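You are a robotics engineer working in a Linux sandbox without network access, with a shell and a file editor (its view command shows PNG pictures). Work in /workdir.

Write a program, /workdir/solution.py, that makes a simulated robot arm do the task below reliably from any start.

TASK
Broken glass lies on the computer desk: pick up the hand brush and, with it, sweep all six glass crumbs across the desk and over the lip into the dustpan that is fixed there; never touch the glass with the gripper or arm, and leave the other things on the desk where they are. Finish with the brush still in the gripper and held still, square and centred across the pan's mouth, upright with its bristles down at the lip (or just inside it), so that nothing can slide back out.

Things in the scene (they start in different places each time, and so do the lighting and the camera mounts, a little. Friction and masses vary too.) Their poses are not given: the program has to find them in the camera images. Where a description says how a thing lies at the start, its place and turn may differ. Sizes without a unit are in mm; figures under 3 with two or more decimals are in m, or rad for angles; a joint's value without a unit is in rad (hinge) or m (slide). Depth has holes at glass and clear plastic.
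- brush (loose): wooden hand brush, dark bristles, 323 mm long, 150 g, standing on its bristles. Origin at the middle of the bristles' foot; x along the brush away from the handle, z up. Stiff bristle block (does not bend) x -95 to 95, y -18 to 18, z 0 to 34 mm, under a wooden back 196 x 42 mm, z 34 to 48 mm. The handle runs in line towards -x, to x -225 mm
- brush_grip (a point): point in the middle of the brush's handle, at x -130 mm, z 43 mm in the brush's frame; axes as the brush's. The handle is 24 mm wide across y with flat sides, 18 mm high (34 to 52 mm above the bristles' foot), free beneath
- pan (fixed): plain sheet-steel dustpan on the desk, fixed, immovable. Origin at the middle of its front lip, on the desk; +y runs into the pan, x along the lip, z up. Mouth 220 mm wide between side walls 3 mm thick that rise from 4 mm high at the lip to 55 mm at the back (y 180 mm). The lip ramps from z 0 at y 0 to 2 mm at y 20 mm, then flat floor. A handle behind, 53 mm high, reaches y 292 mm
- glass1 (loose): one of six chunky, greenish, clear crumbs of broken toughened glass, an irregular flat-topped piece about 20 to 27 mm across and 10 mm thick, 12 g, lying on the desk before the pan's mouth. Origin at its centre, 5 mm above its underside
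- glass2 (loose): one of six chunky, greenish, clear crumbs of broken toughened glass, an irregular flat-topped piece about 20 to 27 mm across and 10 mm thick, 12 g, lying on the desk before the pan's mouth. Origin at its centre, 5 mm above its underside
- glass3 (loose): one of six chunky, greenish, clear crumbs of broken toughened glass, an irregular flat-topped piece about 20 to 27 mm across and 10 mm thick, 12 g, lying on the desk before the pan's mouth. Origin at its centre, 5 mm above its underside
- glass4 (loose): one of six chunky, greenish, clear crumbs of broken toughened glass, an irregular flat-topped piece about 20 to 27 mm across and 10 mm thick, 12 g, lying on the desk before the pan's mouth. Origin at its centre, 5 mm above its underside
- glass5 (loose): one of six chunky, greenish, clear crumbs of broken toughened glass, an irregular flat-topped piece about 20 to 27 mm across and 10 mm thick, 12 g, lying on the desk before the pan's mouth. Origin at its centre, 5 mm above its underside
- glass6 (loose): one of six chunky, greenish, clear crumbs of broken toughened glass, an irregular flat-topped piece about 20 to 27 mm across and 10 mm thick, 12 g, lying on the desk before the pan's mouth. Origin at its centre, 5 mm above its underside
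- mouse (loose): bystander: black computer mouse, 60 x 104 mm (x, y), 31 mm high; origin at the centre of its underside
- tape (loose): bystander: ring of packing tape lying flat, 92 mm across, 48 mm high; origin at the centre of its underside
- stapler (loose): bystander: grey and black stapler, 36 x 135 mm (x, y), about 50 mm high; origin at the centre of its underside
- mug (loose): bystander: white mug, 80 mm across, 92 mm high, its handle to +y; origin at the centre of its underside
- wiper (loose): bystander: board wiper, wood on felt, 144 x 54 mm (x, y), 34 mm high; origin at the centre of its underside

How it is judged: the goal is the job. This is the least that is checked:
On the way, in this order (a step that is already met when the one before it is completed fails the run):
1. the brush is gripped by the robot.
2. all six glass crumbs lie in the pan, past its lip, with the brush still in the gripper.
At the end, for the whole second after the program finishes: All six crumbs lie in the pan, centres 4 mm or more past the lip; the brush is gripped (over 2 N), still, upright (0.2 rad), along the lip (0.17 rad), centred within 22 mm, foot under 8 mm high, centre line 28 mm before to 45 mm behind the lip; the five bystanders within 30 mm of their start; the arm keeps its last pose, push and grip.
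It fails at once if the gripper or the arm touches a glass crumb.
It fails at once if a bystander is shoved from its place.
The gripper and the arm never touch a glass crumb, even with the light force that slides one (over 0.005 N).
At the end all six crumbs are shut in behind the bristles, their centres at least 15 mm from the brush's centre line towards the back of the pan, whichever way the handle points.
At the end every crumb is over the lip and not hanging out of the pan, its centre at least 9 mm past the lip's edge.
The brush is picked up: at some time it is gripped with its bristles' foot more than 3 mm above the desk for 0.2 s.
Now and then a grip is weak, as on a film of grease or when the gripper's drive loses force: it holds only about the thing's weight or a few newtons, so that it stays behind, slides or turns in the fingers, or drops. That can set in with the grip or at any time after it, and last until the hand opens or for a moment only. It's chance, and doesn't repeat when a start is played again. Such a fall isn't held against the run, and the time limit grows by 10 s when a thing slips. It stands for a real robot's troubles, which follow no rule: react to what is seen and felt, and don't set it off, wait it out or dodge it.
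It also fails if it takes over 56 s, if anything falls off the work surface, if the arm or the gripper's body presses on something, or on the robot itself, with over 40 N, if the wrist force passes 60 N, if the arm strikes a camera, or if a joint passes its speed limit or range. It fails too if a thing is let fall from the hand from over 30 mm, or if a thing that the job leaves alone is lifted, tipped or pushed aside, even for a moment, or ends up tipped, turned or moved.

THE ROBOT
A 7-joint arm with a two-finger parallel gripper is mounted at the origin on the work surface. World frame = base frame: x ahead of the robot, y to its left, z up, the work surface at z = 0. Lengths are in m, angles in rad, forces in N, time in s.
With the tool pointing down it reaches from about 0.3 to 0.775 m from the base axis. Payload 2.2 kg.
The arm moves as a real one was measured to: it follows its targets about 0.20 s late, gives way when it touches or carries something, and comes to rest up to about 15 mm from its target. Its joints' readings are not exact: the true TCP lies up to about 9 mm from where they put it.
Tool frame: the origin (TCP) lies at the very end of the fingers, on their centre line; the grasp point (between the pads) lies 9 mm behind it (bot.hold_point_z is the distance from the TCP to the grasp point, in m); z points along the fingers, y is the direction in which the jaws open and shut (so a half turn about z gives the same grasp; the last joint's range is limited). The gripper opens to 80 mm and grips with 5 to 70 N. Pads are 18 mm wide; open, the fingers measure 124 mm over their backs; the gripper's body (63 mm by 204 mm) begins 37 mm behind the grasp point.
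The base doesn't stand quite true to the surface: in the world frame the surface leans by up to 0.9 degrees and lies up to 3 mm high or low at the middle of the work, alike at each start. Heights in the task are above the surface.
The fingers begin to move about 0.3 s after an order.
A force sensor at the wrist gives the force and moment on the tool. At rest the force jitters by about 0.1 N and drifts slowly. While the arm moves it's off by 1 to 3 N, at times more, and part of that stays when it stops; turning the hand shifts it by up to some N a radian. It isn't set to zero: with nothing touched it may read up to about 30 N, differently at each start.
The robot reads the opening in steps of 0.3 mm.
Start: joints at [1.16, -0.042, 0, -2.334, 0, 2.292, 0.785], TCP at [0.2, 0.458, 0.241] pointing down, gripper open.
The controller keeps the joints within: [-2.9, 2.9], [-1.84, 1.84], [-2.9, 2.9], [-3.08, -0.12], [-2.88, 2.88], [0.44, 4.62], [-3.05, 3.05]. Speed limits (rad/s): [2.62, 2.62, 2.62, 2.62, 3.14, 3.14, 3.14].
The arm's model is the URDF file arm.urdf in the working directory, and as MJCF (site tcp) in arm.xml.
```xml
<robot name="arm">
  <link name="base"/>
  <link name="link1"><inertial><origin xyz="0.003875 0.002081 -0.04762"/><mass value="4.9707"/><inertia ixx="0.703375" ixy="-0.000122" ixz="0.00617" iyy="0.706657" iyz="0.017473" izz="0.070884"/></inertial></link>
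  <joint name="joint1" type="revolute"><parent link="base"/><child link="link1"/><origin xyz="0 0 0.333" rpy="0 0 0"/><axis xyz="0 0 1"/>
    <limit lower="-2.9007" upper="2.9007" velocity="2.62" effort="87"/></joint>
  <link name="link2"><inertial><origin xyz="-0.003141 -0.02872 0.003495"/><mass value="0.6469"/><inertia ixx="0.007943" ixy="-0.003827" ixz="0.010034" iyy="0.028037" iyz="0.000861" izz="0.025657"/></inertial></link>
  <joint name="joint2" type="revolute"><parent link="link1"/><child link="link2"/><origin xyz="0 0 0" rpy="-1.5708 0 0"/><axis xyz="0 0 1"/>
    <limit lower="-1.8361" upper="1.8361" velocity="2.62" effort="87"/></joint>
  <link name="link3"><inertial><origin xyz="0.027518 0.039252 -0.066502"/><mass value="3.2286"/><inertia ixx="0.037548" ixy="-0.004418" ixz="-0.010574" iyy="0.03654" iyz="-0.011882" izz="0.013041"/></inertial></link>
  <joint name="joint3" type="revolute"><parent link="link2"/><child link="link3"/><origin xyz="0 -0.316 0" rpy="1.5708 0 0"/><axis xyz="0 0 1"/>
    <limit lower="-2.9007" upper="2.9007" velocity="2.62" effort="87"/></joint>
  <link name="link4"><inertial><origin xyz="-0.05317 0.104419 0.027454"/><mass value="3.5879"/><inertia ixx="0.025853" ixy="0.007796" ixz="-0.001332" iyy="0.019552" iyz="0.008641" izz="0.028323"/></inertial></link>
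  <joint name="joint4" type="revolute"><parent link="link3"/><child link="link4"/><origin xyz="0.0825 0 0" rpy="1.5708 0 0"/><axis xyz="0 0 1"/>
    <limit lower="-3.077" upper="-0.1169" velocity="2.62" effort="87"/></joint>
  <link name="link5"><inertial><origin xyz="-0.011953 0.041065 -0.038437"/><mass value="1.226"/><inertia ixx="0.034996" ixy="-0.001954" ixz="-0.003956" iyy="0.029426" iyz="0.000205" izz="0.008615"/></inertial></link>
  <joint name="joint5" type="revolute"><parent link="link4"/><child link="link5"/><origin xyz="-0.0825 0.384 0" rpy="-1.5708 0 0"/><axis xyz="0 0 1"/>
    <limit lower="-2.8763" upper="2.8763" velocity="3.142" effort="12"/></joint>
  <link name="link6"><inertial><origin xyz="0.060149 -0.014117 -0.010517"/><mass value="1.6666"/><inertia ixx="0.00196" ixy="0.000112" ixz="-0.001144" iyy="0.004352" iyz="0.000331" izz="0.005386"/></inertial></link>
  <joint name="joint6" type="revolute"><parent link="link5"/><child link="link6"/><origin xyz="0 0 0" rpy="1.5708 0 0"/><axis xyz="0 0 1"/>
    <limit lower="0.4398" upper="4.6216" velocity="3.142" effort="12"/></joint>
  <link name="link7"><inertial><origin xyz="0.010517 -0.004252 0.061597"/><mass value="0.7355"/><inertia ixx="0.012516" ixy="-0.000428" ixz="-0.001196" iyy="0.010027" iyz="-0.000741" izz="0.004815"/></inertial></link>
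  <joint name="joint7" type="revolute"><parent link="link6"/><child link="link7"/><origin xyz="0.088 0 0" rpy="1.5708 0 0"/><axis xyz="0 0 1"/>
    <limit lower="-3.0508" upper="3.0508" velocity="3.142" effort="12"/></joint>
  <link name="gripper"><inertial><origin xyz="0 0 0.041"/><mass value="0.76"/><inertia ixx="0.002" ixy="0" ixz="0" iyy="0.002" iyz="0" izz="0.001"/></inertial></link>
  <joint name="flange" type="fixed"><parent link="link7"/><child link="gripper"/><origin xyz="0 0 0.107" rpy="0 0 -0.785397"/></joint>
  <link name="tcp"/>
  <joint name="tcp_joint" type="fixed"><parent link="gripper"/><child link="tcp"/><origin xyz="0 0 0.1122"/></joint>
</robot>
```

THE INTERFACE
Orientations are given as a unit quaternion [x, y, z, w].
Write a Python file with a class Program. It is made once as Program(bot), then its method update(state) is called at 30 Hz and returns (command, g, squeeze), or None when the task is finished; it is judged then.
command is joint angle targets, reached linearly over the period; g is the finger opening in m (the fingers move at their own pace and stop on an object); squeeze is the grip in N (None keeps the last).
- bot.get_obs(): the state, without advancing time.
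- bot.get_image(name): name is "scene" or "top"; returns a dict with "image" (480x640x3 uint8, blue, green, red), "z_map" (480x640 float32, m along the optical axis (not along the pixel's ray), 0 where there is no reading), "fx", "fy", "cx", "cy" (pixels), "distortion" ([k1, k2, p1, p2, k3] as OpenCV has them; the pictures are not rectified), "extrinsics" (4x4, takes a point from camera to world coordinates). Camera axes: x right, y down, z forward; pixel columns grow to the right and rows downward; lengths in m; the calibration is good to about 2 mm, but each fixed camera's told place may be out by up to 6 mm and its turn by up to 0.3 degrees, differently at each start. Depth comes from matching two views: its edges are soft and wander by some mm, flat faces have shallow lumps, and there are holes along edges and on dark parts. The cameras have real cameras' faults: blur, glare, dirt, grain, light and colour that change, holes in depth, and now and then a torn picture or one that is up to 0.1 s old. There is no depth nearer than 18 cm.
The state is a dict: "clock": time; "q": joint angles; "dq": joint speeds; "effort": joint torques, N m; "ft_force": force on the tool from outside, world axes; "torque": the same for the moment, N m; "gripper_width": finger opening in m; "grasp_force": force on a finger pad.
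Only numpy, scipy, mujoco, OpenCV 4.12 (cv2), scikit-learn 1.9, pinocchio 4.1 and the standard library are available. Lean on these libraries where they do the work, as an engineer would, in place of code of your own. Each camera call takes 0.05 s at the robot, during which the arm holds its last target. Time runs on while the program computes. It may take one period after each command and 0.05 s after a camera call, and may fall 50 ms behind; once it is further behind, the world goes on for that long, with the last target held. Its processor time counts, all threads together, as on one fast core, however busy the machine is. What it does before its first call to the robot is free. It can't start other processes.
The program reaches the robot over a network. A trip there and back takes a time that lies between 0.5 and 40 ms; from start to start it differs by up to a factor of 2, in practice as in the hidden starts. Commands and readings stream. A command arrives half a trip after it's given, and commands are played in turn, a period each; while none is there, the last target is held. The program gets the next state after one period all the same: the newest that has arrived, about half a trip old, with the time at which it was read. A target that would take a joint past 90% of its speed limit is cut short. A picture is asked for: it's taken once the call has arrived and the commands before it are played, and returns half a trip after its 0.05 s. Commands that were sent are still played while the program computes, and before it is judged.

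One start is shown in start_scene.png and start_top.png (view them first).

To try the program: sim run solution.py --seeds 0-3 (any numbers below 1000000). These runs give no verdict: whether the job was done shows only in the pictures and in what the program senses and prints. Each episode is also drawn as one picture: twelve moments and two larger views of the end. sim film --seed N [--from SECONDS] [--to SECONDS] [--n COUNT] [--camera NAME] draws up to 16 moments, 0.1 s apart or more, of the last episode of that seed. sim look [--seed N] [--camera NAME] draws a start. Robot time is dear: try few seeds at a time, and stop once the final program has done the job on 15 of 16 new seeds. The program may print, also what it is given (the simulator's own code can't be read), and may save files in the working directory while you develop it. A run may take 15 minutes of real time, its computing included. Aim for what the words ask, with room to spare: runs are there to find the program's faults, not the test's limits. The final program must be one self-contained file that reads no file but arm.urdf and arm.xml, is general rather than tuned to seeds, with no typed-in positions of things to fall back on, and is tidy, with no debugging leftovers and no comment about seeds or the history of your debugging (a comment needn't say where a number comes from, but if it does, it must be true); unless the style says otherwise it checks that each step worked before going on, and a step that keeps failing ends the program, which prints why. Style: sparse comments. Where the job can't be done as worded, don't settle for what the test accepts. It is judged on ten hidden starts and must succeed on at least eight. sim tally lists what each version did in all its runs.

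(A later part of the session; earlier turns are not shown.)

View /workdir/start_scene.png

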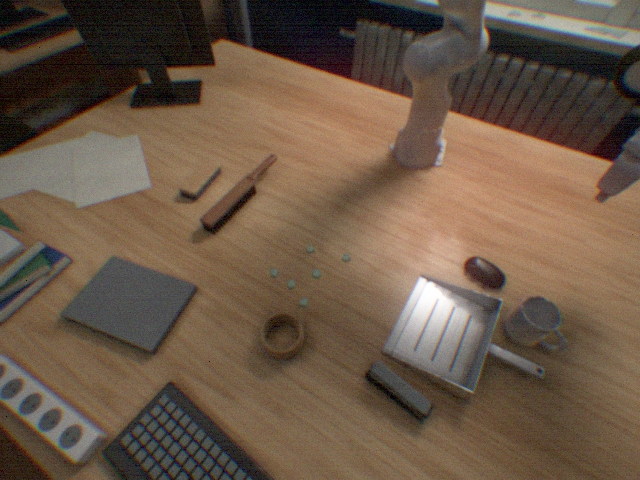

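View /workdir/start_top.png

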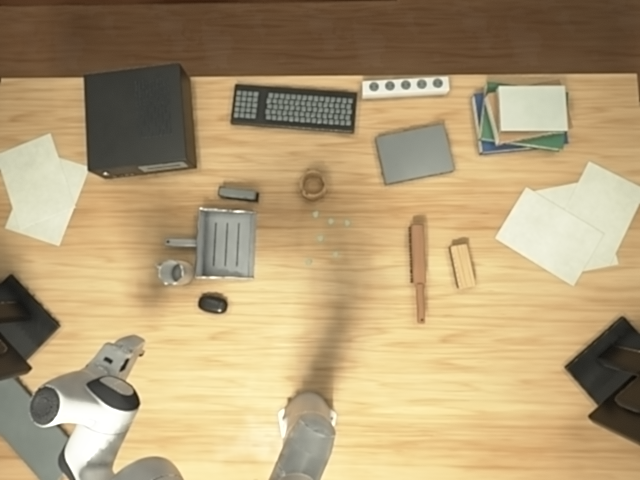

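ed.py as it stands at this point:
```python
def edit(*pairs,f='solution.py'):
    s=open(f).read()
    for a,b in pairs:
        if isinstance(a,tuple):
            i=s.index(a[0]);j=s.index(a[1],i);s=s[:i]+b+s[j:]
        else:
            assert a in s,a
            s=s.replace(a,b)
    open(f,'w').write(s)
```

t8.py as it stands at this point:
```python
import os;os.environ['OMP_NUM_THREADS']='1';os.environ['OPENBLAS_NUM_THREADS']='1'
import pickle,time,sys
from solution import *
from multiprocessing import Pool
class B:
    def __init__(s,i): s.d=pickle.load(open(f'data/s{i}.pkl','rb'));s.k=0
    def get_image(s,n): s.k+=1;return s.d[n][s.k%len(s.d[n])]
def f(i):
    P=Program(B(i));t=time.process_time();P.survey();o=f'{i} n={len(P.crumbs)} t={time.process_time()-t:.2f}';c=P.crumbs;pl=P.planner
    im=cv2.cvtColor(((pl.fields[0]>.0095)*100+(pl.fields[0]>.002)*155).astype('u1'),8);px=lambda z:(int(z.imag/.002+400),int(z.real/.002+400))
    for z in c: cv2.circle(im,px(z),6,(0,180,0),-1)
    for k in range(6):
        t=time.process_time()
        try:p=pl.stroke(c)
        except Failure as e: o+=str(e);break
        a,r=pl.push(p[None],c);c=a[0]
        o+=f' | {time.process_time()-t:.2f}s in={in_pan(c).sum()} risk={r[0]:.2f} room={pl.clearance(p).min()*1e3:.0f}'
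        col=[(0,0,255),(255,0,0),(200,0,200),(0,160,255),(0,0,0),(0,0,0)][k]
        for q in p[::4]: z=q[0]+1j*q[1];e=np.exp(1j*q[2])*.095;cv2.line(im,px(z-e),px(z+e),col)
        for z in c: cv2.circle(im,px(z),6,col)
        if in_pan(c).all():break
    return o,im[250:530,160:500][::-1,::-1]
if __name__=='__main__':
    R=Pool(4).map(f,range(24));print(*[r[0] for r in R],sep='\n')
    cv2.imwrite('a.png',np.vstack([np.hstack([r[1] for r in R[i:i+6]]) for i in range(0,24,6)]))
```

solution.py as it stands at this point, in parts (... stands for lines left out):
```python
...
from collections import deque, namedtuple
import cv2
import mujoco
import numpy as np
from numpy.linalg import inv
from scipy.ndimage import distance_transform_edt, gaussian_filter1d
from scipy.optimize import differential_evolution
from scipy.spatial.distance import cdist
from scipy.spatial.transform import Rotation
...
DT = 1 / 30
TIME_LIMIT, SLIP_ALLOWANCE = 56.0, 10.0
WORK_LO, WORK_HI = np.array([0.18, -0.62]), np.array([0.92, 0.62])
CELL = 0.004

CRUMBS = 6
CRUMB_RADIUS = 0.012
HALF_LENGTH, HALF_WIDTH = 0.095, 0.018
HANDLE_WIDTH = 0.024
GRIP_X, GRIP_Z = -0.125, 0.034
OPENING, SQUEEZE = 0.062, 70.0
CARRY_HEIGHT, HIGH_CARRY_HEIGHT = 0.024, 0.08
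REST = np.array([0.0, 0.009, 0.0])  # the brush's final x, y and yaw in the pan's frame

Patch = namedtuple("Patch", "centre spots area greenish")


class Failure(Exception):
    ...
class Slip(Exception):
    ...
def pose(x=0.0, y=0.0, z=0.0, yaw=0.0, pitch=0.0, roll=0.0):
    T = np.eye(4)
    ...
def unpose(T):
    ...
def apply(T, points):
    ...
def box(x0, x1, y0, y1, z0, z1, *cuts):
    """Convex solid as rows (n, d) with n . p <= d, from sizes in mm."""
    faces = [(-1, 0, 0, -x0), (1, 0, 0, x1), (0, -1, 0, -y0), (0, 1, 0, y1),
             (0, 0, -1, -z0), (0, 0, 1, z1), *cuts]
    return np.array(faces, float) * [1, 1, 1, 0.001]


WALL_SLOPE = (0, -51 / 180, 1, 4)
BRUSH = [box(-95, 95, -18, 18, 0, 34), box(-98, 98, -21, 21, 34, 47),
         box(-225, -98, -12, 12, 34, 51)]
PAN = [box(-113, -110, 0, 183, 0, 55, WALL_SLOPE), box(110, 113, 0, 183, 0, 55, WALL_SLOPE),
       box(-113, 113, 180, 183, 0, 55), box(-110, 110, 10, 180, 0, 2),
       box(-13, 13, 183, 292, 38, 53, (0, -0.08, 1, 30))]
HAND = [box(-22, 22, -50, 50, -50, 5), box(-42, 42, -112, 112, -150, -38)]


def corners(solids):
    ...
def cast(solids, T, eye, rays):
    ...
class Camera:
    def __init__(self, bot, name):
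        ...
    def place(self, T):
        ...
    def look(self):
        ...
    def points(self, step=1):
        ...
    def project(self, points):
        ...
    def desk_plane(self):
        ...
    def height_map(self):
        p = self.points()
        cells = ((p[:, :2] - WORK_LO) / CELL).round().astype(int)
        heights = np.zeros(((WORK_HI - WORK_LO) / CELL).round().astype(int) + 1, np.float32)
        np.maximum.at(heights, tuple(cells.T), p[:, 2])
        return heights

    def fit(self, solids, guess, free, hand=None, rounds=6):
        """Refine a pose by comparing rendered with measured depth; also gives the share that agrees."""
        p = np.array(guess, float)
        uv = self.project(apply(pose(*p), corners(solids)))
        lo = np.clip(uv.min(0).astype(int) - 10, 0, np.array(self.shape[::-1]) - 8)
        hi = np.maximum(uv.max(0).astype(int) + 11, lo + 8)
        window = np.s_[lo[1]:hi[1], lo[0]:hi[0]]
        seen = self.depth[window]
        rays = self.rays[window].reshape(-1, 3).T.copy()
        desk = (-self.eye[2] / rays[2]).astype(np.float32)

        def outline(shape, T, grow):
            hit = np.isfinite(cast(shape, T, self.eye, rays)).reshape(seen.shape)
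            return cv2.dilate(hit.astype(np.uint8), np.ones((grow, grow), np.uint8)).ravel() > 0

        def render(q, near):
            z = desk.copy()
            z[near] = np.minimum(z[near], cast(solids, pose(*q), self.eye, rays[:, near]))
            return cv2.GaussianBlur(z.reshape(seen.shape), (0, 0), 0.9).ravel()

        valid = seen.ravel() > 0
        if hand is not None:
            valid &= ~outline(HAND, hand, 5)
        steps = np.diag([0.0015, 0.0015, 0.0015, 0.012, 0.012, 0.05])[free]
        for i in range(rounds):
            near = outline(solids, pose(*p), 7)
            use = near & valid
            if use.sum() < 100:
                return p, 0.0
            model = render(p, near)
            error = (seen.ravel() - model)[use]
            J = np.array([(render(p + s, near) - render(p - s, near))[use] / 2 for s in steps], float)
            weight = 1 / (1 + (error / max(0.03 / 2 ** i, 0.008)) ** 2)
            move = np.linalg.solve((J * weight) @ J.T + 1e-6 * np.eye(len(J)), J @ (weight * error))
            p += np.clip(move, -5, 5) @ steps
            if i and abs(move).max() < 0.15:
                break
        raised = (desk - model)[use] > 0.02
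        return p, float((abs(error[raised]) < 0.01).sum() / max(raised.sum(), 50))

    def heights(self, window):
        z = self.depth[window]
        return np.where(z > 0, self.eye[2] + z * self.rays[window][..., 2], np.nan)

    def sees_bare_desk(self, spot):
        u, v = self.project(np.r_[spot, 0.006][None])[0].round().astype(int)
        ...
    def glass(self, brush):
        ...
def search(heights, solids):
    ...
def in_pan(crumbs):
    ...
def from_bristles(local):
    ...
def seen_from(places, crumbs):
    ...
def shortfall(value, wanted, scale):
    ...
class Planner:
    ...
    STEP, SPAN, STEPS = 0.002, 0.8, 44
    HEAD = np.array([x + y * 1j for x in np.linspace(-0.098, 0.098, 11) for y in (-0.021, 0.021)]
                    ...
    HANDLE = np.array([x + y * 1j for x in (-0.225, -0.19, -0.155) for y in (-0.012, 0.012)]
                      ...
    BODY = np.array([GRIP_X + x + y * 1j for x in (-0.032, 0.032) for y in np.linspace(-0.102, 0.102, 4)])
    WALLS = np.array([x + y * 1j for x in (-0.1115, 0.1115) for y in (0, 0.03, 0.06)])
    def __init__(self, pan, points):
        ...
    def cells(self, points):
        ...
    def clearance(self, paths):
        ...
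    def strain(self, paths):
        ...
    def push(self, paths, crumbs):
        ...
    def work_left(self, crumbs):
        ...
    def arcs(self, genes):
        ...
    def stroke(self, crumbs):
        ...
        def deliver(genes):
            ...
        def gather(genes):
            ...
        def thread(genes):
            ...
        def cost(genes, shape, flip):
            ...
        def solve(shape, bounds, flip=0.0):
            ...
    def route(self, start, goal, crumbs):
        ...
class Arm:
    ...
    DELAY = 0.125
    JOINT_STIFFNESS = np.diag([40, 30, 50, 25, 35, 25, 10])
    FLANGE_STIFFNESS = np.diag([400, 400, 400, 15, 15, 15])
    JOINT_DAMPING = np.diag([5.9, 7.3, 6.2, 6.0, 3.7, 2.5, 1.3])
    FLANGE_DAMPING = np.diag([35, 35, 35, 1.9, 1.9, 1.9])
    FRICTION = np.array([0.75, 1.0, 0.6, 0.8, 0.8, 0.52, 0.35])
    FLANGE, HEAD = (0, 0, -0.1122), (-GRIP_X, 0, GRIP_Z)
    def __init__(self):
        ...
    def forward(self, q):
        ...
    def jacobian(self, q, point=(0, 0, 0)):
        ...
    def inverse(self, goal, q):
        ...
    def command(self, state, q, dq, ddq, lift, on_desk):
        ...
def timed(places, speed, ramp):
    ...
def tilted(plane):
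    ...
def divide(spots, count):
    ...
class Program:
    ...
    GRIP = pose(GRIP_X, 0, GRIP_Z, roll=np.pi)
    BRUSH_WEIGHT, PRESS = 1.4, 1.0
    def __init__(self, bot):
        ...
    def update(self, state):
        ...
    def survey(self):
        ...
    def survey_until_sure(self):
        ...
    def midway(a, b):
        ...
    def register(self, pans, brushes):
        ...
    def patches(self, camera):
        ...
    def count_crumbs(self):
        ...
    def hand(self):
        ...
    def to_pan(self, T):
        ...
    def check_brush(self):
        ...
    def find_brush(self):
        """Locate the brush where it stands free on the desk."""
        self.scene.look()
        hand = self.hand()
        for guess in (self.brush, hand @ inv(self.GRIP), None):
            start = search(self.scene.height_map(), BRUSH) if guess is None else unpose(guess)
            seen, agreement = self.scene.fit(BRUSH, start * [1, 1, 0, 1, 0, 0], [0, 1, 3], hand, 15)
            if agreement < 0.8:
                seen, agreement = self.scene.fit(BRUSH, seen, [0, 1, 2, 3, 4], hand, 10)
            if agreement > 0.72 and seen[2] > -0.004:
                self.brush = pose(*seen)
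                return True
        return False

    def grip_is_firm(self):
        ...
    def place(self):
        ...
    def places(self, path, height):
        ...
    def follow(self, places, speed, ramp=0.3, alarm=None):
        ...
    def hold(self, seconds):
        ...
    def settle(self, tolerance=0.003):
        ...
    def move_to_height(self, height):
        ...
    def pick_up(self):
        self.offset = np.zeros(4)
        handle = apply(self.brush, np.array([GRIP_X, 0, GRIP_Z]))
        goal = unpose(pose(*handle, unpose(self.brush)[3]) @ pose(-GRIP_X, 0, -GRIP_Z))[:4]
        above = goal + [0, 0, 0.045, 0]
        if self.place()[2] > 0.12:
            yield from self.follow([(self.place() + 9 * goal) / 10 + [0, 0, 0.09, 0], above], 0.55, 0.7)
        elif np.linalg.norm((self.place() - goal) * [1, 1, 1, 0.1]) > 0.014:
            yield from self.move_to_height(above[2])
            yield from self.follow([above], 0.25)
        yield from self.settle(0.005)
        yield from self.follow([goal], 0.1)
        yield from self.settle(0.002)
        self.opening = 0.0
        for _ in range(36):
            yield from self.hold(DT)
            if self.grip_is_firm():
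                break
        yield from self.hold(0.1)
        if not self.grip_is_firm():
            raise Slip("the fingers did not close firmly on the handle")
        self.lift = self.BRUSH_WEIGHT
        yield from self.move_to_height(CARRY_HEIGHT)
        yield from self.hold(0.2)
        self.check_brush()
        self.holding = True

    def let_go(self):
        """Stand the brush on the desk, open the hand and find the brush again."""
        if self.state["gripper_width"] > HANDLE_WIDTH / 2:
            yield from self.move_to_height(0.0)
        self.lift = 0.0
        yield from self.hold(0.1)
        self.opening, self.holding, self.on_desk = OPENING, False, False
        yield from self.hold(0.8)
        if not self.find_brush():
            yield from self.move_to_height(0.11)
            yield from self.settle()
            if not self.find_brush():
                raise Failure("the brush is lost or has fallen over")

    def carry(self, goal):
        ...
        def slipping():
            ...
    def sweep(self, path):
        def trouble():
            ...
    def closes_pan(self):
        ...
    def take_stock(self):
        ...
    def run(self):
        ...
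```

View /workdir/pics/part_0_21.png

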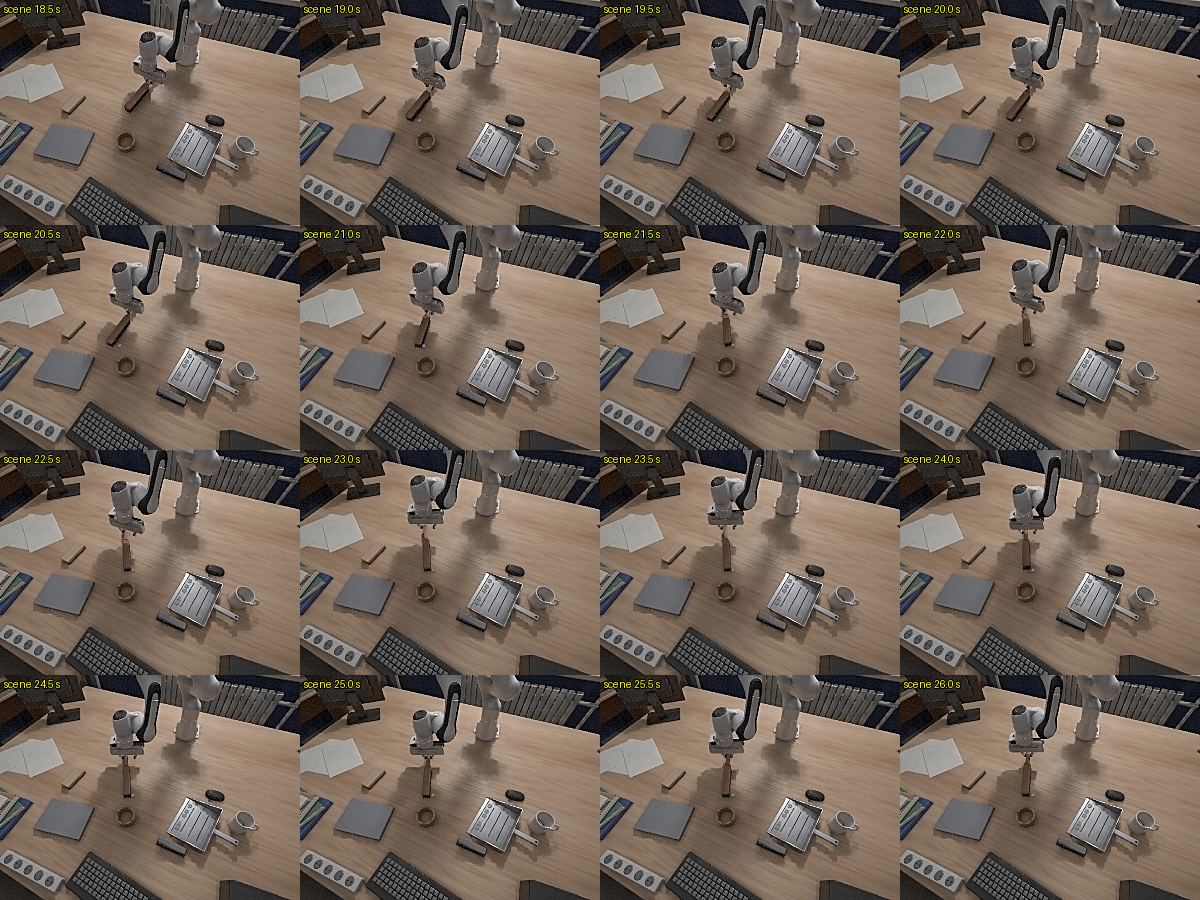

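```bash
cd /workdir; python - <<'E'
from ed import edit
edit((("    def fit(self, solids","    def heights("),'''    def fit(self, solids, guess, free, hand=None, rounds=6, slide=True):
        """Refine a pose by comparing rendered with measured depth; also gives the share that agrees."""
        p = np.array(guess, float)
        uv = self.project(apply(pose(*p), corners(solids)))
        lo = np.clip(uv.min(0).astype(int) - 18, 0, np.array(self.shape[::-1]) - 8)
        hi = np.maximum(uv.max(0).astype(int) + 19, lo + 8)
        window = np.s_[lo[1]:hi[1], lo[0]:hi[0]]
        shape, seen = self.depth[window].shape, self.depth[window].ravel()
        rays = self.rays[window].reshape(-1, 3).T.copy()
        desk = (-self.eye[2] / rays[2]).astype(np.float32)

        def outline(parts, T, grow):
            hit = np.isfinite(cast(parts, T, self.eye, rays)).reshape(shape)
            return cv2.dilate(hit.astype(np.uint8), np.ones((grow, grow), np.uint8)).ravel() > 0

        def render(q, near):
            z = desk.copy()
            z[near] = np.minimum(z[near], cast(solids, pose(*q), self.eye, rays[:, near]))
            return cv2.GaussianBlur(z.reshape(shape), (0, 0), 0.9).ravel()

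        valid = seen > 0
        if hand is not None:
            valid &= ~outline(HAND, hand, 5)
        steps = np.diag([0.0015, 0.0015, 0.0015, 0.012, 0.012, 0.05])[free]
        for i in range(rounds):
            near = outline(solids, pose(*p), 7)
            use = near & valid
            if use.sum() < 100:
                return p, 0.0
            model = render(p, near)
            error = (seen - model)[use]
            J = np.array([(render(p + s, near) - render(p - s, near))[use] / 2 for s in steps], float)
            weight = 1 / (1 + (error / max(0.03 / 2 ** i, 0.008)) ** 2)
            move = np.linalg.solve((J * weight) @ J.T + 1e-6 * np.eye(len(J)), J @ (weight * error))
            p += np.clip(move, -5, 5) @ steps
            if i and abs(move).max() < 0.15:
                break
        if slide:
            # A long shape gives little gradient along its length.
            near = outline(solids, pose(*p), 35)
            slides = np.linspace(-0.056, 0.056, 15)
            trials = [unpose(pose(*p) @ pose(x)) for x in slides]
            best = np.argmin([np.minimum(abs(seen - render(q, near)), 0.02)[valid].sum() for q in trials])
            if abs(slides[best]) > 0.004:
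                return self.fit(solids, trials[best], free, hand, rounds, slide=False)
        raised = (desk - model)[use] > 0.02
        return p, float((abs(error[raised]) < 0.01).sum() / max(raised.sum(), 50))

'''),
('''        if self.state["gripper_width"] > HANDLE_WIDTH / 2:
            yield from self.move_to_height(0.0)
        self.lift = 0.0
        yield from self.hold(0.1)
''','''        self.state = self.bot.get_obs()
        if abs(self.state["gripper_width"] - HANDLE_WIDTH) < 0.007:
            raised = max(apply(self.brush, np.array([GRIP_X, 0, 0]))[2], 0)
            yield from self.move_to_height(max(self.place()[2] - raised, 0))
        else:
            yield from self.move_to_height(max(self.place()[2], HOVER))
        self.lift = 0.0
        yield from self.hold(0.1)
'''),
("        above = goal + [0, 0, 0.045, 0]\n","        goal[2] = max(goal[2], 0)\n        above = goal + [0, 0, HOVER, 0]\n"),
("CARRY_HEIGHT, HIGH_CARRY_HEIGHT = 0.024, 0.08","HOVER, CARRY_HEIGHT, HIGH_CARRY_HEIGHT = 0.045, 0.024, 0.08"),
("agreement > 0.72 and seen[2] > -0.004","agreement > 0.75 and seen[2] > -0.004"),
("box(-98, 98, -21, 21, 34, 47),\n         box(-225, -98, -12, 12, 34, 51)]","box(-98, 98, -21, 21, 34, 47),\n         box(-225, -98, -12, 12, 34, 51)]  # the tops read about 1 mm low in the depth"),
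)
E
python t8.py | cut -c1-14 | tr '\n' ';'; echo
for c in "4 8.6" "21 18.3"; do set -- $c; cat solution.py dbg_tail.py | sed "s/^        return r$/        return (r[0],.045,r[2]) if r and $2<st['clock']<$2+.45 else r/" > drop.py; sim run drop.py --seeds $1; done
```

```text
0 n=6 t=0.80 |;1 n=6 t=0.84 |;2 n=6 t=0.77 |;3 n=6 t=0.85 |;4 n=6 t=0.72 |;5 n=6 t=0.85 |;6 n=6 t=0.74 |;7 n=6 t=0.86 |;8 n=6 t=0.74 |;9 n=6 t=0.81 |;10 n=6 t=0.70 ;11 n=6 t=0.72 ;12 n=6 t=0.64 ;13 n=6 t=0.77 ;14 n=6 t=0.68 ;15 n=6 t=0.75 ;16 n=6 t=0.74 ;17 n=6 t=0.79 ;18 n=6 t=0.78 ;19 n=6 t=0.79 ;20 n=6 t=0.80 ;21 n=6 t=0.76 ;22 n=6 t=0.76 ;23 n=6 t=0.84 ;
seed 4: ran (27.32 s, 1.53 s of it while the program computed)
  peaks (forces smoothed over 0.04 s; joint_speed as a share of its limit): {'wrist_N': 5.55, 'joint_speed': 0.47}
  printed:
    0.0 crumbs 6 [(-36, -219), (-26, -161), (-22, -85), (59, -263), (91, -111), (122, -185)] [[1.1, 1.1, 1.0, 1.0, 0.8, 0.9], [0.6, 0.9, 1.1, 1.1, 1.1, 0.8]]
    7.3 brush [ 143.1 -410.2   21.5   -8.4   -3.7    0.6] inhand [  0.5  -0.1  -1.6 -12.9  -0.2]
    7.3 plan [  11.8 -334.2 -182.7] [0. 9. 0.] [(-74, 39), (-51, 39), (-29, 39), (29, 39), (53, 39), (76, 39)] risk 0.39 room 21
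    9.8 brush [   2.2 -335.1    1.4 -151.7  -16.6    0.9] inhand [ -7.8  -3.  -27.6  20.1 -11.8]
    Gripping again: the grip gave way.
    16.0 brush [   3.3 -331.5   25.6 -101.1    2.2    0.1] inhand [ 0.5 -0.5 -0.1 -8.5  5.4]
    16.0 crumbs 6 [(-37, -220), (-25, -161), (-22, -84), (58, -262), (92, -111), (122, -185)] [[1.0, 1.1, 1.1, 1.0, 0.8, 0.9], [0.6, 0.9, 1.1, 1.1, 1.1, 0.8]]
    16.0 plan [  11.5 -306.1 -288.2] [0. 9. 0.] [(-71, 39), (-48, 39), (-25, 39), (32, 39), (55, 39), (78, 39)] risk 0.47 room 21
    18.2 brush [  10.9 -308.4   22.2 -289.1    3.3   -1.2] inhand [ 0.7 -3.8 -1.5 -6.7  2.6]
    23.2 brush [  5.4 -51.8   1.3 298.2   9.   -0.4] inhand [ 0.2 -0.1  2.8  0.8  0.6]
    24.9 brush [  3.1   7.    4.1 -17.6  -8.4   4. ] inhand [  1.5  -3.2   2.1 -10.   -0.6]
    24.9 crumbs 6 [(-75, 36), (-51, 35), (-28, 34), (32, 34), (57, 32), (77, 32)] [[2.7, 2.4], []]
    25.7 brush [  3.2   7.1   3.8 -18.   -5.6   4.1] inhand [  1.6  -3.2   1.8 -10.4   2.1]
    Done: the glass is in the pan and the brush closes its mouth.
    log 5632
seed 4 drawn, picture: /workdir/pics/film_44_4.png
1 run
seed 21: ran (36.16 s, 1.84 s of it while the program computed)
  peaks (forces smoothed over 0.04 s; joint_speed as a share of its limit): {'wrist_N': 5.28, 'joint_speed': 0.48}
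  printed:
    0.0 crumbs 6 [(-97, -230), (-49, -250), (-35, -181), (30, -214), (60, -154), (87, -310)] [[1.0, 1.0, 1.0, 0.9, 0.9, 1.1], [1.2, 0.9, 0.9, 1.0, 1.0, 1.0]]
    7.4 brush [  82.5 -475.3   20.9 -240.6    4.5    1.5] inhand [  2.9   0.5  -1.8 -25.1   6.9]
    7.4 plan [ -47.2 -301.7 -257.2] [0. 9. 0.] [(-68, 39), (-35, 39), (-11, 39), (44, 39), (68, 39), (87, -310)] risk 0.01 room 21
    10.3 brush [ -51.2 -303.6   27.2 -256.8   13.1    0.7] inhand [  1.4  -1.9  -0.9 -21.8  15.1]
    14.2 brush [ -1.5 -54.    1.   -3.8  -7.2  -2.6] inhand [  2.3  -1.    3.1 -28.  -12.5]
    15.7 brush [ 0.3  9.8  3.6  7.2 -9.6  1. ] inhand [  2.   -1.2   3.2 -22.4  -7.3]
    15.7 crumbs 6 [(-70, 37), (-33, 38), (-5, 39), (44, 37), (69, 39), (87, -310)] [[0.9, 0.9, 0.9, 0.8, 1.7], [0.9]]
    15.7 plan [  28.  -370.   135.4] [0. 9. 0.] [(-70, 39), (-33, 39), (-5, 39), (44, 39), (66, 32), (72, 55)] risk 0.02 room 20
    19.6 brush [ -82.  -356.6    0.2    0.7    9.9    0.6] inhand [-64.2   7.9 -22.4   6.8  15.8]
    Gripping again: the grip gave way.
    25.9 brush [ -63.6 -355.6   26.1  -25.6    3.4    0.7] inhand [  1.9   0.9   0.5 -28.    7.1]
    25.9 crumbs 6 [(-70, 37), (-33, 37), (-6, 38), (44, 36), (68, 38), (87, -311)] [[0.8, 0.9, 0.9, 0.9, 1.7], [1.4, 1.2, 0.9, 1.0, 1.3, 1.1]]
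    25.9 plan [  25.4 -366.3   71. ] [0. 9. 0.] [(-69, 39), (-33, 39), (-6, 39), (44, 39), (66, 32), (72, 55)] risk 0.01 room 21
    27.9 brush [  28.2 -365.    23.2   71.3    4.5    0.2] inhand [  2.6   1.8  -0.2 -27.7   4.7]
    32.2 brush [ -3.1 -61.5   0.5  10.2  -8.9   0.8] inhand [  2.5  -1.2   2.4 -25.1 -12.7]
    33.7 brush [  0.9  10.2   3.6   1.2 -12.   -0.3] inhand [  2.5  -1.2   2.8 -25.8  -9.5]
    33.7 crumbs 6 [(-70, 37), (-33, 38), (-6, 39), (43, 37), (64, 55), (69, 38)] [[0.9, 0.9, 0.8, 0.7, 1.6], []]
    34.6 brush [ 0.8 10.1  3.6  2.1 -9.1 -0.3] inhand [  2.5  -1.2   2.9 -24.9  -6.6]
    Done: the glass is in the pan and the brush closes its mouth.
    log 6137
seed 21 drawn, picture: /workdir/pics/film_45_21.png
1 run
```

```bash
cd /workdir; sed -n '/^def tilted/,$p' solution.py; wc -l solution.py; awk 'length>115' solution.py
```

```bash
cd /workdir; sim run solution.py --seeds 1000-1007 | tee r1.txt
cat > mont.py <<'E'
import cv2,numpy as np,re,sys
fs=re.findall(r'picture: (\S+)',open(sys.argv[1]).read());T=[]
for f in fs:
    im=cv2.imread(f);a=cv2.resize(im[:225,:300],(600,450),interpolation=2);w=np.s_[130:430,130:580]
    t=np.hstack([cv2.resize(a[w],(330,220)).copy()]);t=np.vstack([t,cv2.resize(im[675:,:600][130:270,120:450],(330,140))])
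    t=np.hstack([t,cv2.resize(im[675:,600:][w],(540,360),interpolation=2)]);cv2.putText(t,f[-8:-4],(5,20),0,.7,(0,0,255),2);T.append(t)
cv2.imwrite('a.png',np.vstack([np.hstack(T[i:i+2]) for i in range(0,len(T),2)]))
E
python mont.py r1.txt
```

View /workdir/a.png

```text
def tilted(plane):
    return pose(0, 0, plane[2], 0, -plane[0], plane[1])


def divide(spots, count):
    """Centres of the touching crumbs that make up one patch."""
    stop = (cv2.TERM_CRITERIA_MAX_ITER, 15, 0)
    return cv2.kmeans(spots.astype(np.float32), count, None, stop, 3, cv2.KMEANS_PP_CENTERS)[2]


class Program:
    """Poses are in the desk's frame: the base frame levelled on the desk."""
    GRIP = pose(GRIP_X, 0, GRIP_Z, roll=np.pi)
    BRUSH_WEIGHT, PRESS = 1.4, 1.0

    def __init__(self, bot):
        self.bot, self.arm = bot, Arm()
        self.opening, self.lift, self.on_desk = OPENING, 0.0, False
        self.holding = self.faltered = self.desk_seen_clear = False
        self.offset = np.zeros(4)  # where the brush is seen, from where the joints put it
        self.steps = self.run()

    def update(self, state):
        self.state = state
        self.faltered |= self.holding and not self.grip_is_firm()
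        try:
            return next(self.steps), self.opening, SQUEEZE
        except StopIteration:
            print("Done: the glass is in the pan and the brush closes its mouth.")
        except Failure as reason:
            print(f"Stopped: {reason}.")
        return None

    # Seeing

    def survey(self):
        self.cameras = self.scene, self.top = [Camera(self.bot, name) for name in ("scene", "top")]
        for camera in self.cameras:
            camera.look()
        planes = [camera.desk_plane() for camera in self.cameras]
        self.desk = tilted(np.mean(planes, 0))
        for camera, plane in zip(self.cameras, planes):
            T = inv(tilted(plane)) @ camera.T
            T[:2, 3] = apply(inv(self.desk), camera.eye)[:2]
            camera.place(T)

        heights = self.top.height_map()
        fits = []
        for name, solids in (("pan", PAN), ("brush", BRUSH)):
            above, agreement = self.top.fit(solids, search(heights, solids), [0, 1, 3], rounds=12)
            aslant, support = self.scene.fit(solids, above, [0, 1, 3], rounds=12)
            if min(agreement, support) < 0.5:
                raise Failure(f"the {name} was not found")
            fits.append([pose(*aslant), pose(*above)])
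        shifts = self.register(*fits)
        self.pan, self.brush = (self.midway(shifts[0] @ a, shifts[1] @ b) for a, b in fits)
        self.lookout = self.to_pan(self.brush)

        points = self.top.points()
        local = apply(inv(self.brush), points)
        own = (abs(local[:, 1]) < 0.042) & (local[:, 0] > -0.245) & (local[:, 0] < 0.118)
        self.planner = Planner(self.pan, points[~own & (points[:, 2] > 0.012) & (points[:, 2] < 0.2)])
        self.glare = []
        self.crumb_area = {camera: np.median([p.area for p in self.patches(camera)] or [4e-4])
                           for camera in self.cameras}
        self.count_crumbs()

    def survey_until_sure(self):
        for tries_left in (2, 1, 0):
            try:
                self.survey()
            except Failure:
                if not tries_left:
                    raise
            else:
                if len(self.crumbs) == CRUMBS:
                    return
        if not len(self.crumbs):
            raise Failure("no glass was found")

    @staticmethod
    def midway(a, b):
        return a @ pose(*unpose(inv(a) @ b) / 2)

    def register(self, pans, brushes):
        """Move each camera halfway towards the other's view of the pan, the brush and the crumbs."""
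        a, b = ([apply(pan, np.array([0, 0.12, 0]))[:2], brush[:2, 3]]
                + [p.centre for p in camera.glass(brush)]
                for camera, pan, brush in zip(self.cameras, pans, brushes))
        a, b = np.array(a), np.array(b)
        distance = cdist(a + (b[:2] - a[:2]).mean(0), b)
        matched = (distance.min(1) < 0.01) | (np.arange(len(a)) < 2)
        a, b = a[matched], b[distance.argmin(1)[matched]]
        turn = np.angle(np.vdot((a - a.mean(0)) @ [1, 1j], (b - b.mean(0)) @ [1, 1j]))
        middle = (a.mean(0) + b.mean(0)) / 2
        shifts = [pose(*middle, 0, yaw) @ pose(*-p.mean(0)) for p, yaw in ((a, turn / 2), (b, -turn / 2))]
        for camera, shift in zip(self.cameras, shifts):
            camera.place(shift @ camera.T)
        return shifts

    def patches(self, camera):
        """One camera's glass, less the holes that the other camera has shown to be glare."""
        other = self.top if camera is self.scene else self.scene
        found = []
        for patch in camera.glass(self.brush):
            if all(other.sees_bare_desk(spot) for spot in divide(patch.spots, 2)):
                self.glare.append(patch.centre)
            elif patch.greenish or all(np.linalg.norm(patch.centre - g) > 0.015 for g in self.glare):
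                found.append(patch)
        return found

    def count_crumbs(self):
        """Take the crumbs from one camera and add what only the other sees."""
        views = []
        for camera, other in (self.cameras, self.cameras[::-1]):
            centres, spots = np.empty((0, 2)), np.empty((0, 2))
            for patch in self.patches(camera):
                # Touching crumbs hide each other's sides, and the brush may hide half of a row.
                by_area = 1 + (patch.area / self.crumb_area[camera] - 1) / 0.82
                by_length = max(cv2.minAreaRect(patch.spots.astype(np.float32))[1]) / 0.025
                count = int(np.clip(round(max(by_area, by_length)), 1, CRUMBS))
                parts = [c for c in divide(patch.spots, count) if not other.sees_bare_desk(c)]
                centres, spots = np.vstack([centres, *parts]), np.vstack([spots, patch.spots])
            views.append((centres, spots))
        merged = [np.vstack([centres, extra[cdist(extra, spots).min(1, initial=1) > 0.008]])
                  for (centres, spots), (extra, _) in (views, views[::-1])]
        best = min(merged, key=lambda found: abs(len(found) - CRUMBS))
        if len(best) > CRUMBS:
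            apart = np.linalg.norm(best - np.median(best, 0), axis=1)
            best = best[apart <= max(np.sort(apart)[CRUMBS - 1], 0.4 if self.holding else 0.2)]
        self.crumbs = seen_from(unpose(self.pan)[[0, 1, 3]], best @ [1, 1j])

    def hand(self):
        return inv(self.desk) @ self.arm.forward(self.state["q"])

    def to_pan(self, T):
        return unpose(inv(self.pan) @ T)[[0, 1, 3]]

    def check_brush(self):
        """See where the brush sits in the fingers."""
        self.scene.look()
        hand = self.hand()
        nominal = hand @ inv(self.GRIP)
        guess = unpose(nominal @ pose(*self.offset))
        seen, agreement = self.scene.fit(BRUSH, guess, [0, 1, 2, 3, 4], hand)
        self.brush = pose(*seen)
        x, y, z, yaw, pitch, _ = unpose(inv(nominal) @ self.brush)
        if not self.grip_is_firm():
            raise Slip("the grip gave way")
        tilt_limit = 0.02 if self.faltered else 0.035 if self.on_desk else 0.05
        self.faltered = False
        if agreement < 0.6 or abs(x) > 0.022 or abs(z) > 0.012 or abs(yaw) > 0.1 or abs(pitch) > tilt_limit:
            raise Slip("the brush moved in the fingers")
        self.offset = np.array([x, y, z, yaw])

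    def find_brush(self):
        """Locate the brush where it stands free on the desk."""
        self.scene.look()
        hand = self.hand()
        for guess in (self.brush, hand @ inv(self.GRIP), None):
            start = search(self.scene.height_map(), BRUSH) if guess is None else unpose(guess)
            seen, agreement = self.scene.fit(BRUSH, start * [1, 1, 0, 1, 0, 0], [0, 1, 3], hand, 15)
            if agreement < 0.8:
                seen, agreement = self.scene.fit(BRUSH, seen, [0, 1, 2, 3, 4], hand, 10)
            if agreement > 0.75 and seen[2] > -0.004:
                self.brush = pose(*seen)
                return True
        return False

    def grip_is_firm(self):
        return (self.state["grasp_force"] > SQUEEZE / 3
                and abs(self.state["gripper_width"] - HANDLE_WIDTH) < 0.003)

    # Moving: a place is the x, y, z and yaw of the brush, or of where it would be in the hand.

    def place(self):
        T = inv(self.desk) @ self.arm.forward(self.q) @ inv(self.GRIP) @ pose(*self.offset)
        return unpose(T)[:4]

    def places(self, path, height):
        spots = apply(self.pan, np.c_[path[:, :2], np.full(len(path), height)])
        return np.c_[spots, path[:, 2] + unpose(self.pan)[3]]

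    def follow(self, places, speed, ramp=0.3, alarm=None):
        """Returns False if the alarm cut the move short."""
        places = np.vstack([self.place(), places])
        places[:, 3] = np.unwrap(places[:, 3])
        tool = inv(pose(*self.offset)) @ self.GRIP
        path = [self.q]
        for row in timed(places, speed, ramp):
            path.append(self.arm.inverse(self.desk @ pose(*row) @ tool, path[-1]))
        path = np.array(path[1:])
        dq = np.gradient(path, DT, axis=0)
        ddq = np.gradient(dq, DT, axis=0)
        index, pace, stopping = 0.0, 1 / max(1.0, abs(dq).max() / 1.8), False
        while index < len(path) - 1 and pace > 0:
            i = int(index)
            self.q = path[i] + (index - i) * (path[i + 1] - path[i])
            braking = stopping * 0.15
            acceleration = ddq[i] * pace ** 2 - dq[i] * braking / DT
            yield self.arm.command(self.state, self.q, dq[i] * pace, acceleration, self.lift, self.on_desk)
            stopping = stopping or bool(alarm and alarm())
            pace -= braking
            index += pace
        return not stopping

    def hold(self, seconds):
        for _ in range(round(seconds / DT)):
            yield self.arm.command(self.state, self.q, np.zeros(7), np.zeros(7), self.lift, self.on_desk)

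    def settle(self, tolerance=0.003):
        yield from self.hold(0.17)
        for _ in range(20):
            if np.linalg.norm(self.arm.lag[:2 if self.on_desk else 3]) < tolerance:
                break
            yield from self.hold(DT)

    def move_to_height(self, height):
        goal = self.place()
        goal[2] = height
        yield from self.follow([goal], 0.15, 0.25)

    # The job

    def pick_up(self):
        self.offset = np.zeros(4)
        handle = apply(self.brush, np.array([GRIP_X, 0, GRIP_Z]))
        goal = unpose(pose(*handle, unpose(self.brush)[3]) @ pose(-GRIP_X, 0, -GRIP_Z))[:4]
        goal[2] = max(goal[2], 0)
        above = goal + [0, 0, HOVER, 0]
        if self.place()[2] > 0.12:
            yield from self.follow([(self.place() + 9 * goal) / 10 + [0, 0, 0.09, 0], above], 0.55, 0.7)
        elif np.linalg.norm((self.place() - goal) * [1, 1, 1, 0.1]) > 0.014:
            yield from self.move_to_height(above[2])
            yield from self.follow([above], 0.25)
        yield from self.settle(0.005)
        yield from self.follow([goal], 0.1)
        yield from self.settle(0.002)
        self.opening = 0.0
        for _ in range(36):
            yield from self.hold(DT)
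            if self.grip_is_firm():
                break
        yield from self.hold(0.1)
        if not self.grip_is_firm():
            raise Slip("the fingers did not close firmly on the handle")
        self.lift = self.BRUSH_WEIGHT
        yield from self.move_to_height(CARRY_HEIGHT)
        yield from self.hold(0.2)
        self.check_brush()
        self.holding = True

    def let_go(self):
        """Stand the brush on the desk, open the hand and find the brush again."""
        self.state = self.bot.get_obs()
        if abs(self.state["gripper_width"] - HANDLE_WIDTH) < 0.007:
            raised = max(apply(self.brush, np.array([GRIP_X, 0, 0]))[2], 0)
            yield from self.move_to_height(max(self.place()[2] - raised, 0))
        else:
            yield from self.move_to_height(max(self.place()[2], HOVER))
        self.lift = 0.0
        yield from self.hold(0.1)
        self.opening, self.holding, self.on_desk = OPENING, False, False
        yield from self.hold(0.8)
        if not self.find_brush():
            yield from self.move_to_height(0.11)
            yield from self.settle()
            if not self.find_brush():
                raise Failure("the brush is lost or has fallen over")

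    def carry(self, goal):
        """Take the brush through the air to above a place in the pan's frame."""
        def slipping():
            here = self.to_pan(pose(*self.place()))
            over_glass = (from_bristles(seen_from(here, self.crumbs)) < 0.035).any()
            dropped = self.state["gripper_width"] < HANDLE_WIDTH / 2
            can_land = not over_glass and self.planner.clearance(here) > 0.03
            return dropped or (can_land and not self.grip_is_firm())

        here = self.to_pan(pose(*self.place()))
        if self.on_desk:
            back = here - 0.012 * self.heading
            if self.planner.clearance(back) > 0.012:
                here = back
            self.lift, self.on_desk = self.BRUSH_WEIGHT, False
            yield from self.follow(self.places(here[None], CARRY_HEIGHT), 0.15, 0.25)
        path, height = self.planner.route(here, goal, self.crumbs)
        if height > CARRY_HEIGHT:
            yield from self.move_to_height(height)
        # A big turn shifts the arm's error, so the brush is sighted again before a tight spot.
        tight = (abs(path[:, 2] - here[2]) > 0.5) & (self.planner.clearance(path) < 0.035)
        pause = int(tight.argmax())
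        for leg in np.split(path, [pause] if pause > 1 else []):
            arrived = yield from self.follow(self.places(leg, height), 0.3, 0.4, slipping)
            yield from self.settle()
            self.check_brush()
            if not arrived:
                raise Slip("the grip faltered")

    def sweep(self, path):
        def trouble():
            return not self.grip_is_firm() or np.linalg.norm(self.arm.lag[:2]) > 0.018

        yield from self.carry(path[0])
        last = np.arctan2(*(path[-1] - path[-4])[1::-1])
        self.heading = np.array([np.cos(last), np.sin(last), 0])
        yield from self.follow(self.places(path[:1], 0.0), 0.1, 0.28)
        self.lift, self.on_desk = -self.PRESS, True
        yield from self.hold(0.2)
        if self.arm.lag[2] < -0.005:
            raise Slip("the brush met the desk too early")
        # A long stroke pauses before the mouth to sight the brush again.
        pause = int(np.argmax(path[:, 1] > -0.06))
        long = path[0, 1] < -0.16 and path[-1, 1] > -0.03
        for leg in np.split(path[1:], [pause] if long else []):
            arrived = yield from self.follow(self.places(leg, 0.0), 0.12, 0.35, trouble)
            yield from self.settle() if arrived else self.hold(0.2)
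            self.check_brush()
            if not arrived:
                print("Stroke cut short: the brush was held up or the grip faltered.")
                self.q, self.arm.trim = self.state["q"], np.zeros(7)
                break

    def closes_pan(self):
        error = abs(self.to_pan(self.brush) - REST)
        return self.on_desk and (error < [0.012, 0.017, 0.08]).all() and self.brush[2, 3] < 0.006

    def take_stock(self):
        """Count the glass; if some is hidden, take the brush out of the way and count again."""
        self.top.look()
        self.count_crumbs()
        if len(self.crumbs) >= CRUMBS or (self.desk_seen_clear and in_pan(self.crumbs).all()):
            return
        if self.state["clock"] > TIME_LIMIT - 14:
            print(f"Only {len(self.crumbs)} crumbs are in view, and there is no time for a better look.")
            return
        yield from self.carry(self.lookout)
        self.top.look()
        self.count_crumbs()
        if not len(self.crumbs):
            raise Failure("the glass is out of sight")
        self.desk_seen_clear = in_pan(self.crumbs).all()

    def run(self):
        self.q = self.state["q"]
        self.survey_until_sure()
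        slips = strokes = 0
        while True:
            try:
                if not self.holding:
                    yield from self.pick_up()
                if strokes:
                    yield from self.take_stock()
                if self.closes_pan() and in_pan(self.crumbs).all():
                    yield from self.hold(0.3)
                    self.check_brush()
                    return
                strokes += 1
                if self.state["clock"] > TIME_LIMIT + SLIP_ALLOWANCE * slips - 5:
                    raise Failure(f"{strokes - 1} strokes did not finish the job and the time is up")
                yield from self.sweep(self.planner.stroke(self.crumbs))
            except Slip as reason:
                slips += 1
                if slips > 4:
                    raise Failure(f"the brush cannot be held, {reason}")
                print(f"Gripping again: {reason}.")
                yield from self.let_go()
890 solution.py
```

```text
seed 1000: ran (23.08 s, 0.99 s of it while the program computed)
  peaks (forces smoothed over 0.04 s; joint_speed as a share of its limit): {'wrist_N': 5.52, 'joint_speed': 0.58}
  printed:
    Done: the glass is in the pan and the brush closes its mouth.
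seed 1001: ran (17.04 s, 0.98 s of it while the program computed)
  peaks (forces smoothed over 0.04 s; joint_speed as a share of its limit): {'wrist_N': 3.67, 'joint_speed': 0.54}
  printed:
    Done: the glass is in the pan and the brush closes its mouth.
seed 1002: ran (53.07 s, 4.0 s of it while the program computed)
  peaks (forces smoothed over 0.04 s; joint_speed as a share of its limit): {'wrist_N': 5.24, 'joint_speed': 0.58}
  printed:
    Only 0 crumbs are in view, and there is no time for a better look.
    Done: the glass is in the pan and the brush closes its mouth.
seed 1003: ran (26.36 s, 1.62 s of it while the program computed)
  peaks (forces smoothed over 0.04 s; joint_speed as a share of its limit): {'wrist_N': 6.09, 'joint_speed': 0.55}
  printed:
    Done: the glass is in the pan and the brush closes its mouth.
seed 1004: ran (16.25 s, 0.98 s of it while the program computed)
  peaks (forces smoothed over 0.04 s; joint_speed as a share of its limit): {'wrist_N': 3.89, 'joint_speed': 0.52}
  printed:
    Done: the glass is in the pan and the brush closes its mouth.
seed 1005: ran (39.16 s, 1.44 s of it while the program computed)
  peaks (forces smoothed over 0.04 s; joint_speed as a share of its limit): {'wrist_N': 4.57, 'joint_speed': 0.53}
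  printed:
    Gripping again: the grip gave way.
    Gripping again: the brush moved in the fingers.
    Done: the glass is in the pan and the brush closes its mouth.
seed 1006: ran (18.11 s, 1.25 s of it while the program computed)
  peaks (forces smoothed over 0.04 s; joint_speed as a share of its limit): {'wrist_N': 4.3, 'joint_speed': 0.49}
  printed:
    Done: the glass is in the pan and the brush closes its mouth.
seed 1007: ran (17.97 s, 0.88 s of it while the program computed)
  peaks (forces smoothed over 0.04 s; joint_speed as a share of its limit): {'wrist_N': 6.85, 'joint_speed': 0.54}
  printed:
    Done: the glass is in the pan and the brush closes its mouth.
seed 1000 drawn, picture: /workdir/pics/film_53_1000.png
seed 1001 drawn, picture: /workdir/pics/film_53_1001.png
seed 1002 drawn, picture: /workdir/pics/film_53_1002.png
seed 1003 drawn, picture: /workdir/pics/film_53_1003.png
seed 1004 drawn, picture: /workdir/pics/film_53_1004.png
seed 1005 drawn, picture: /workdir/pics/film_53_1005.png
seed 1006 drawn, picture: /workdir/pics/film_53_1006.png
seed 1007 drawn, picture: /workdir/pics/film_53_1007.png
8 run
```

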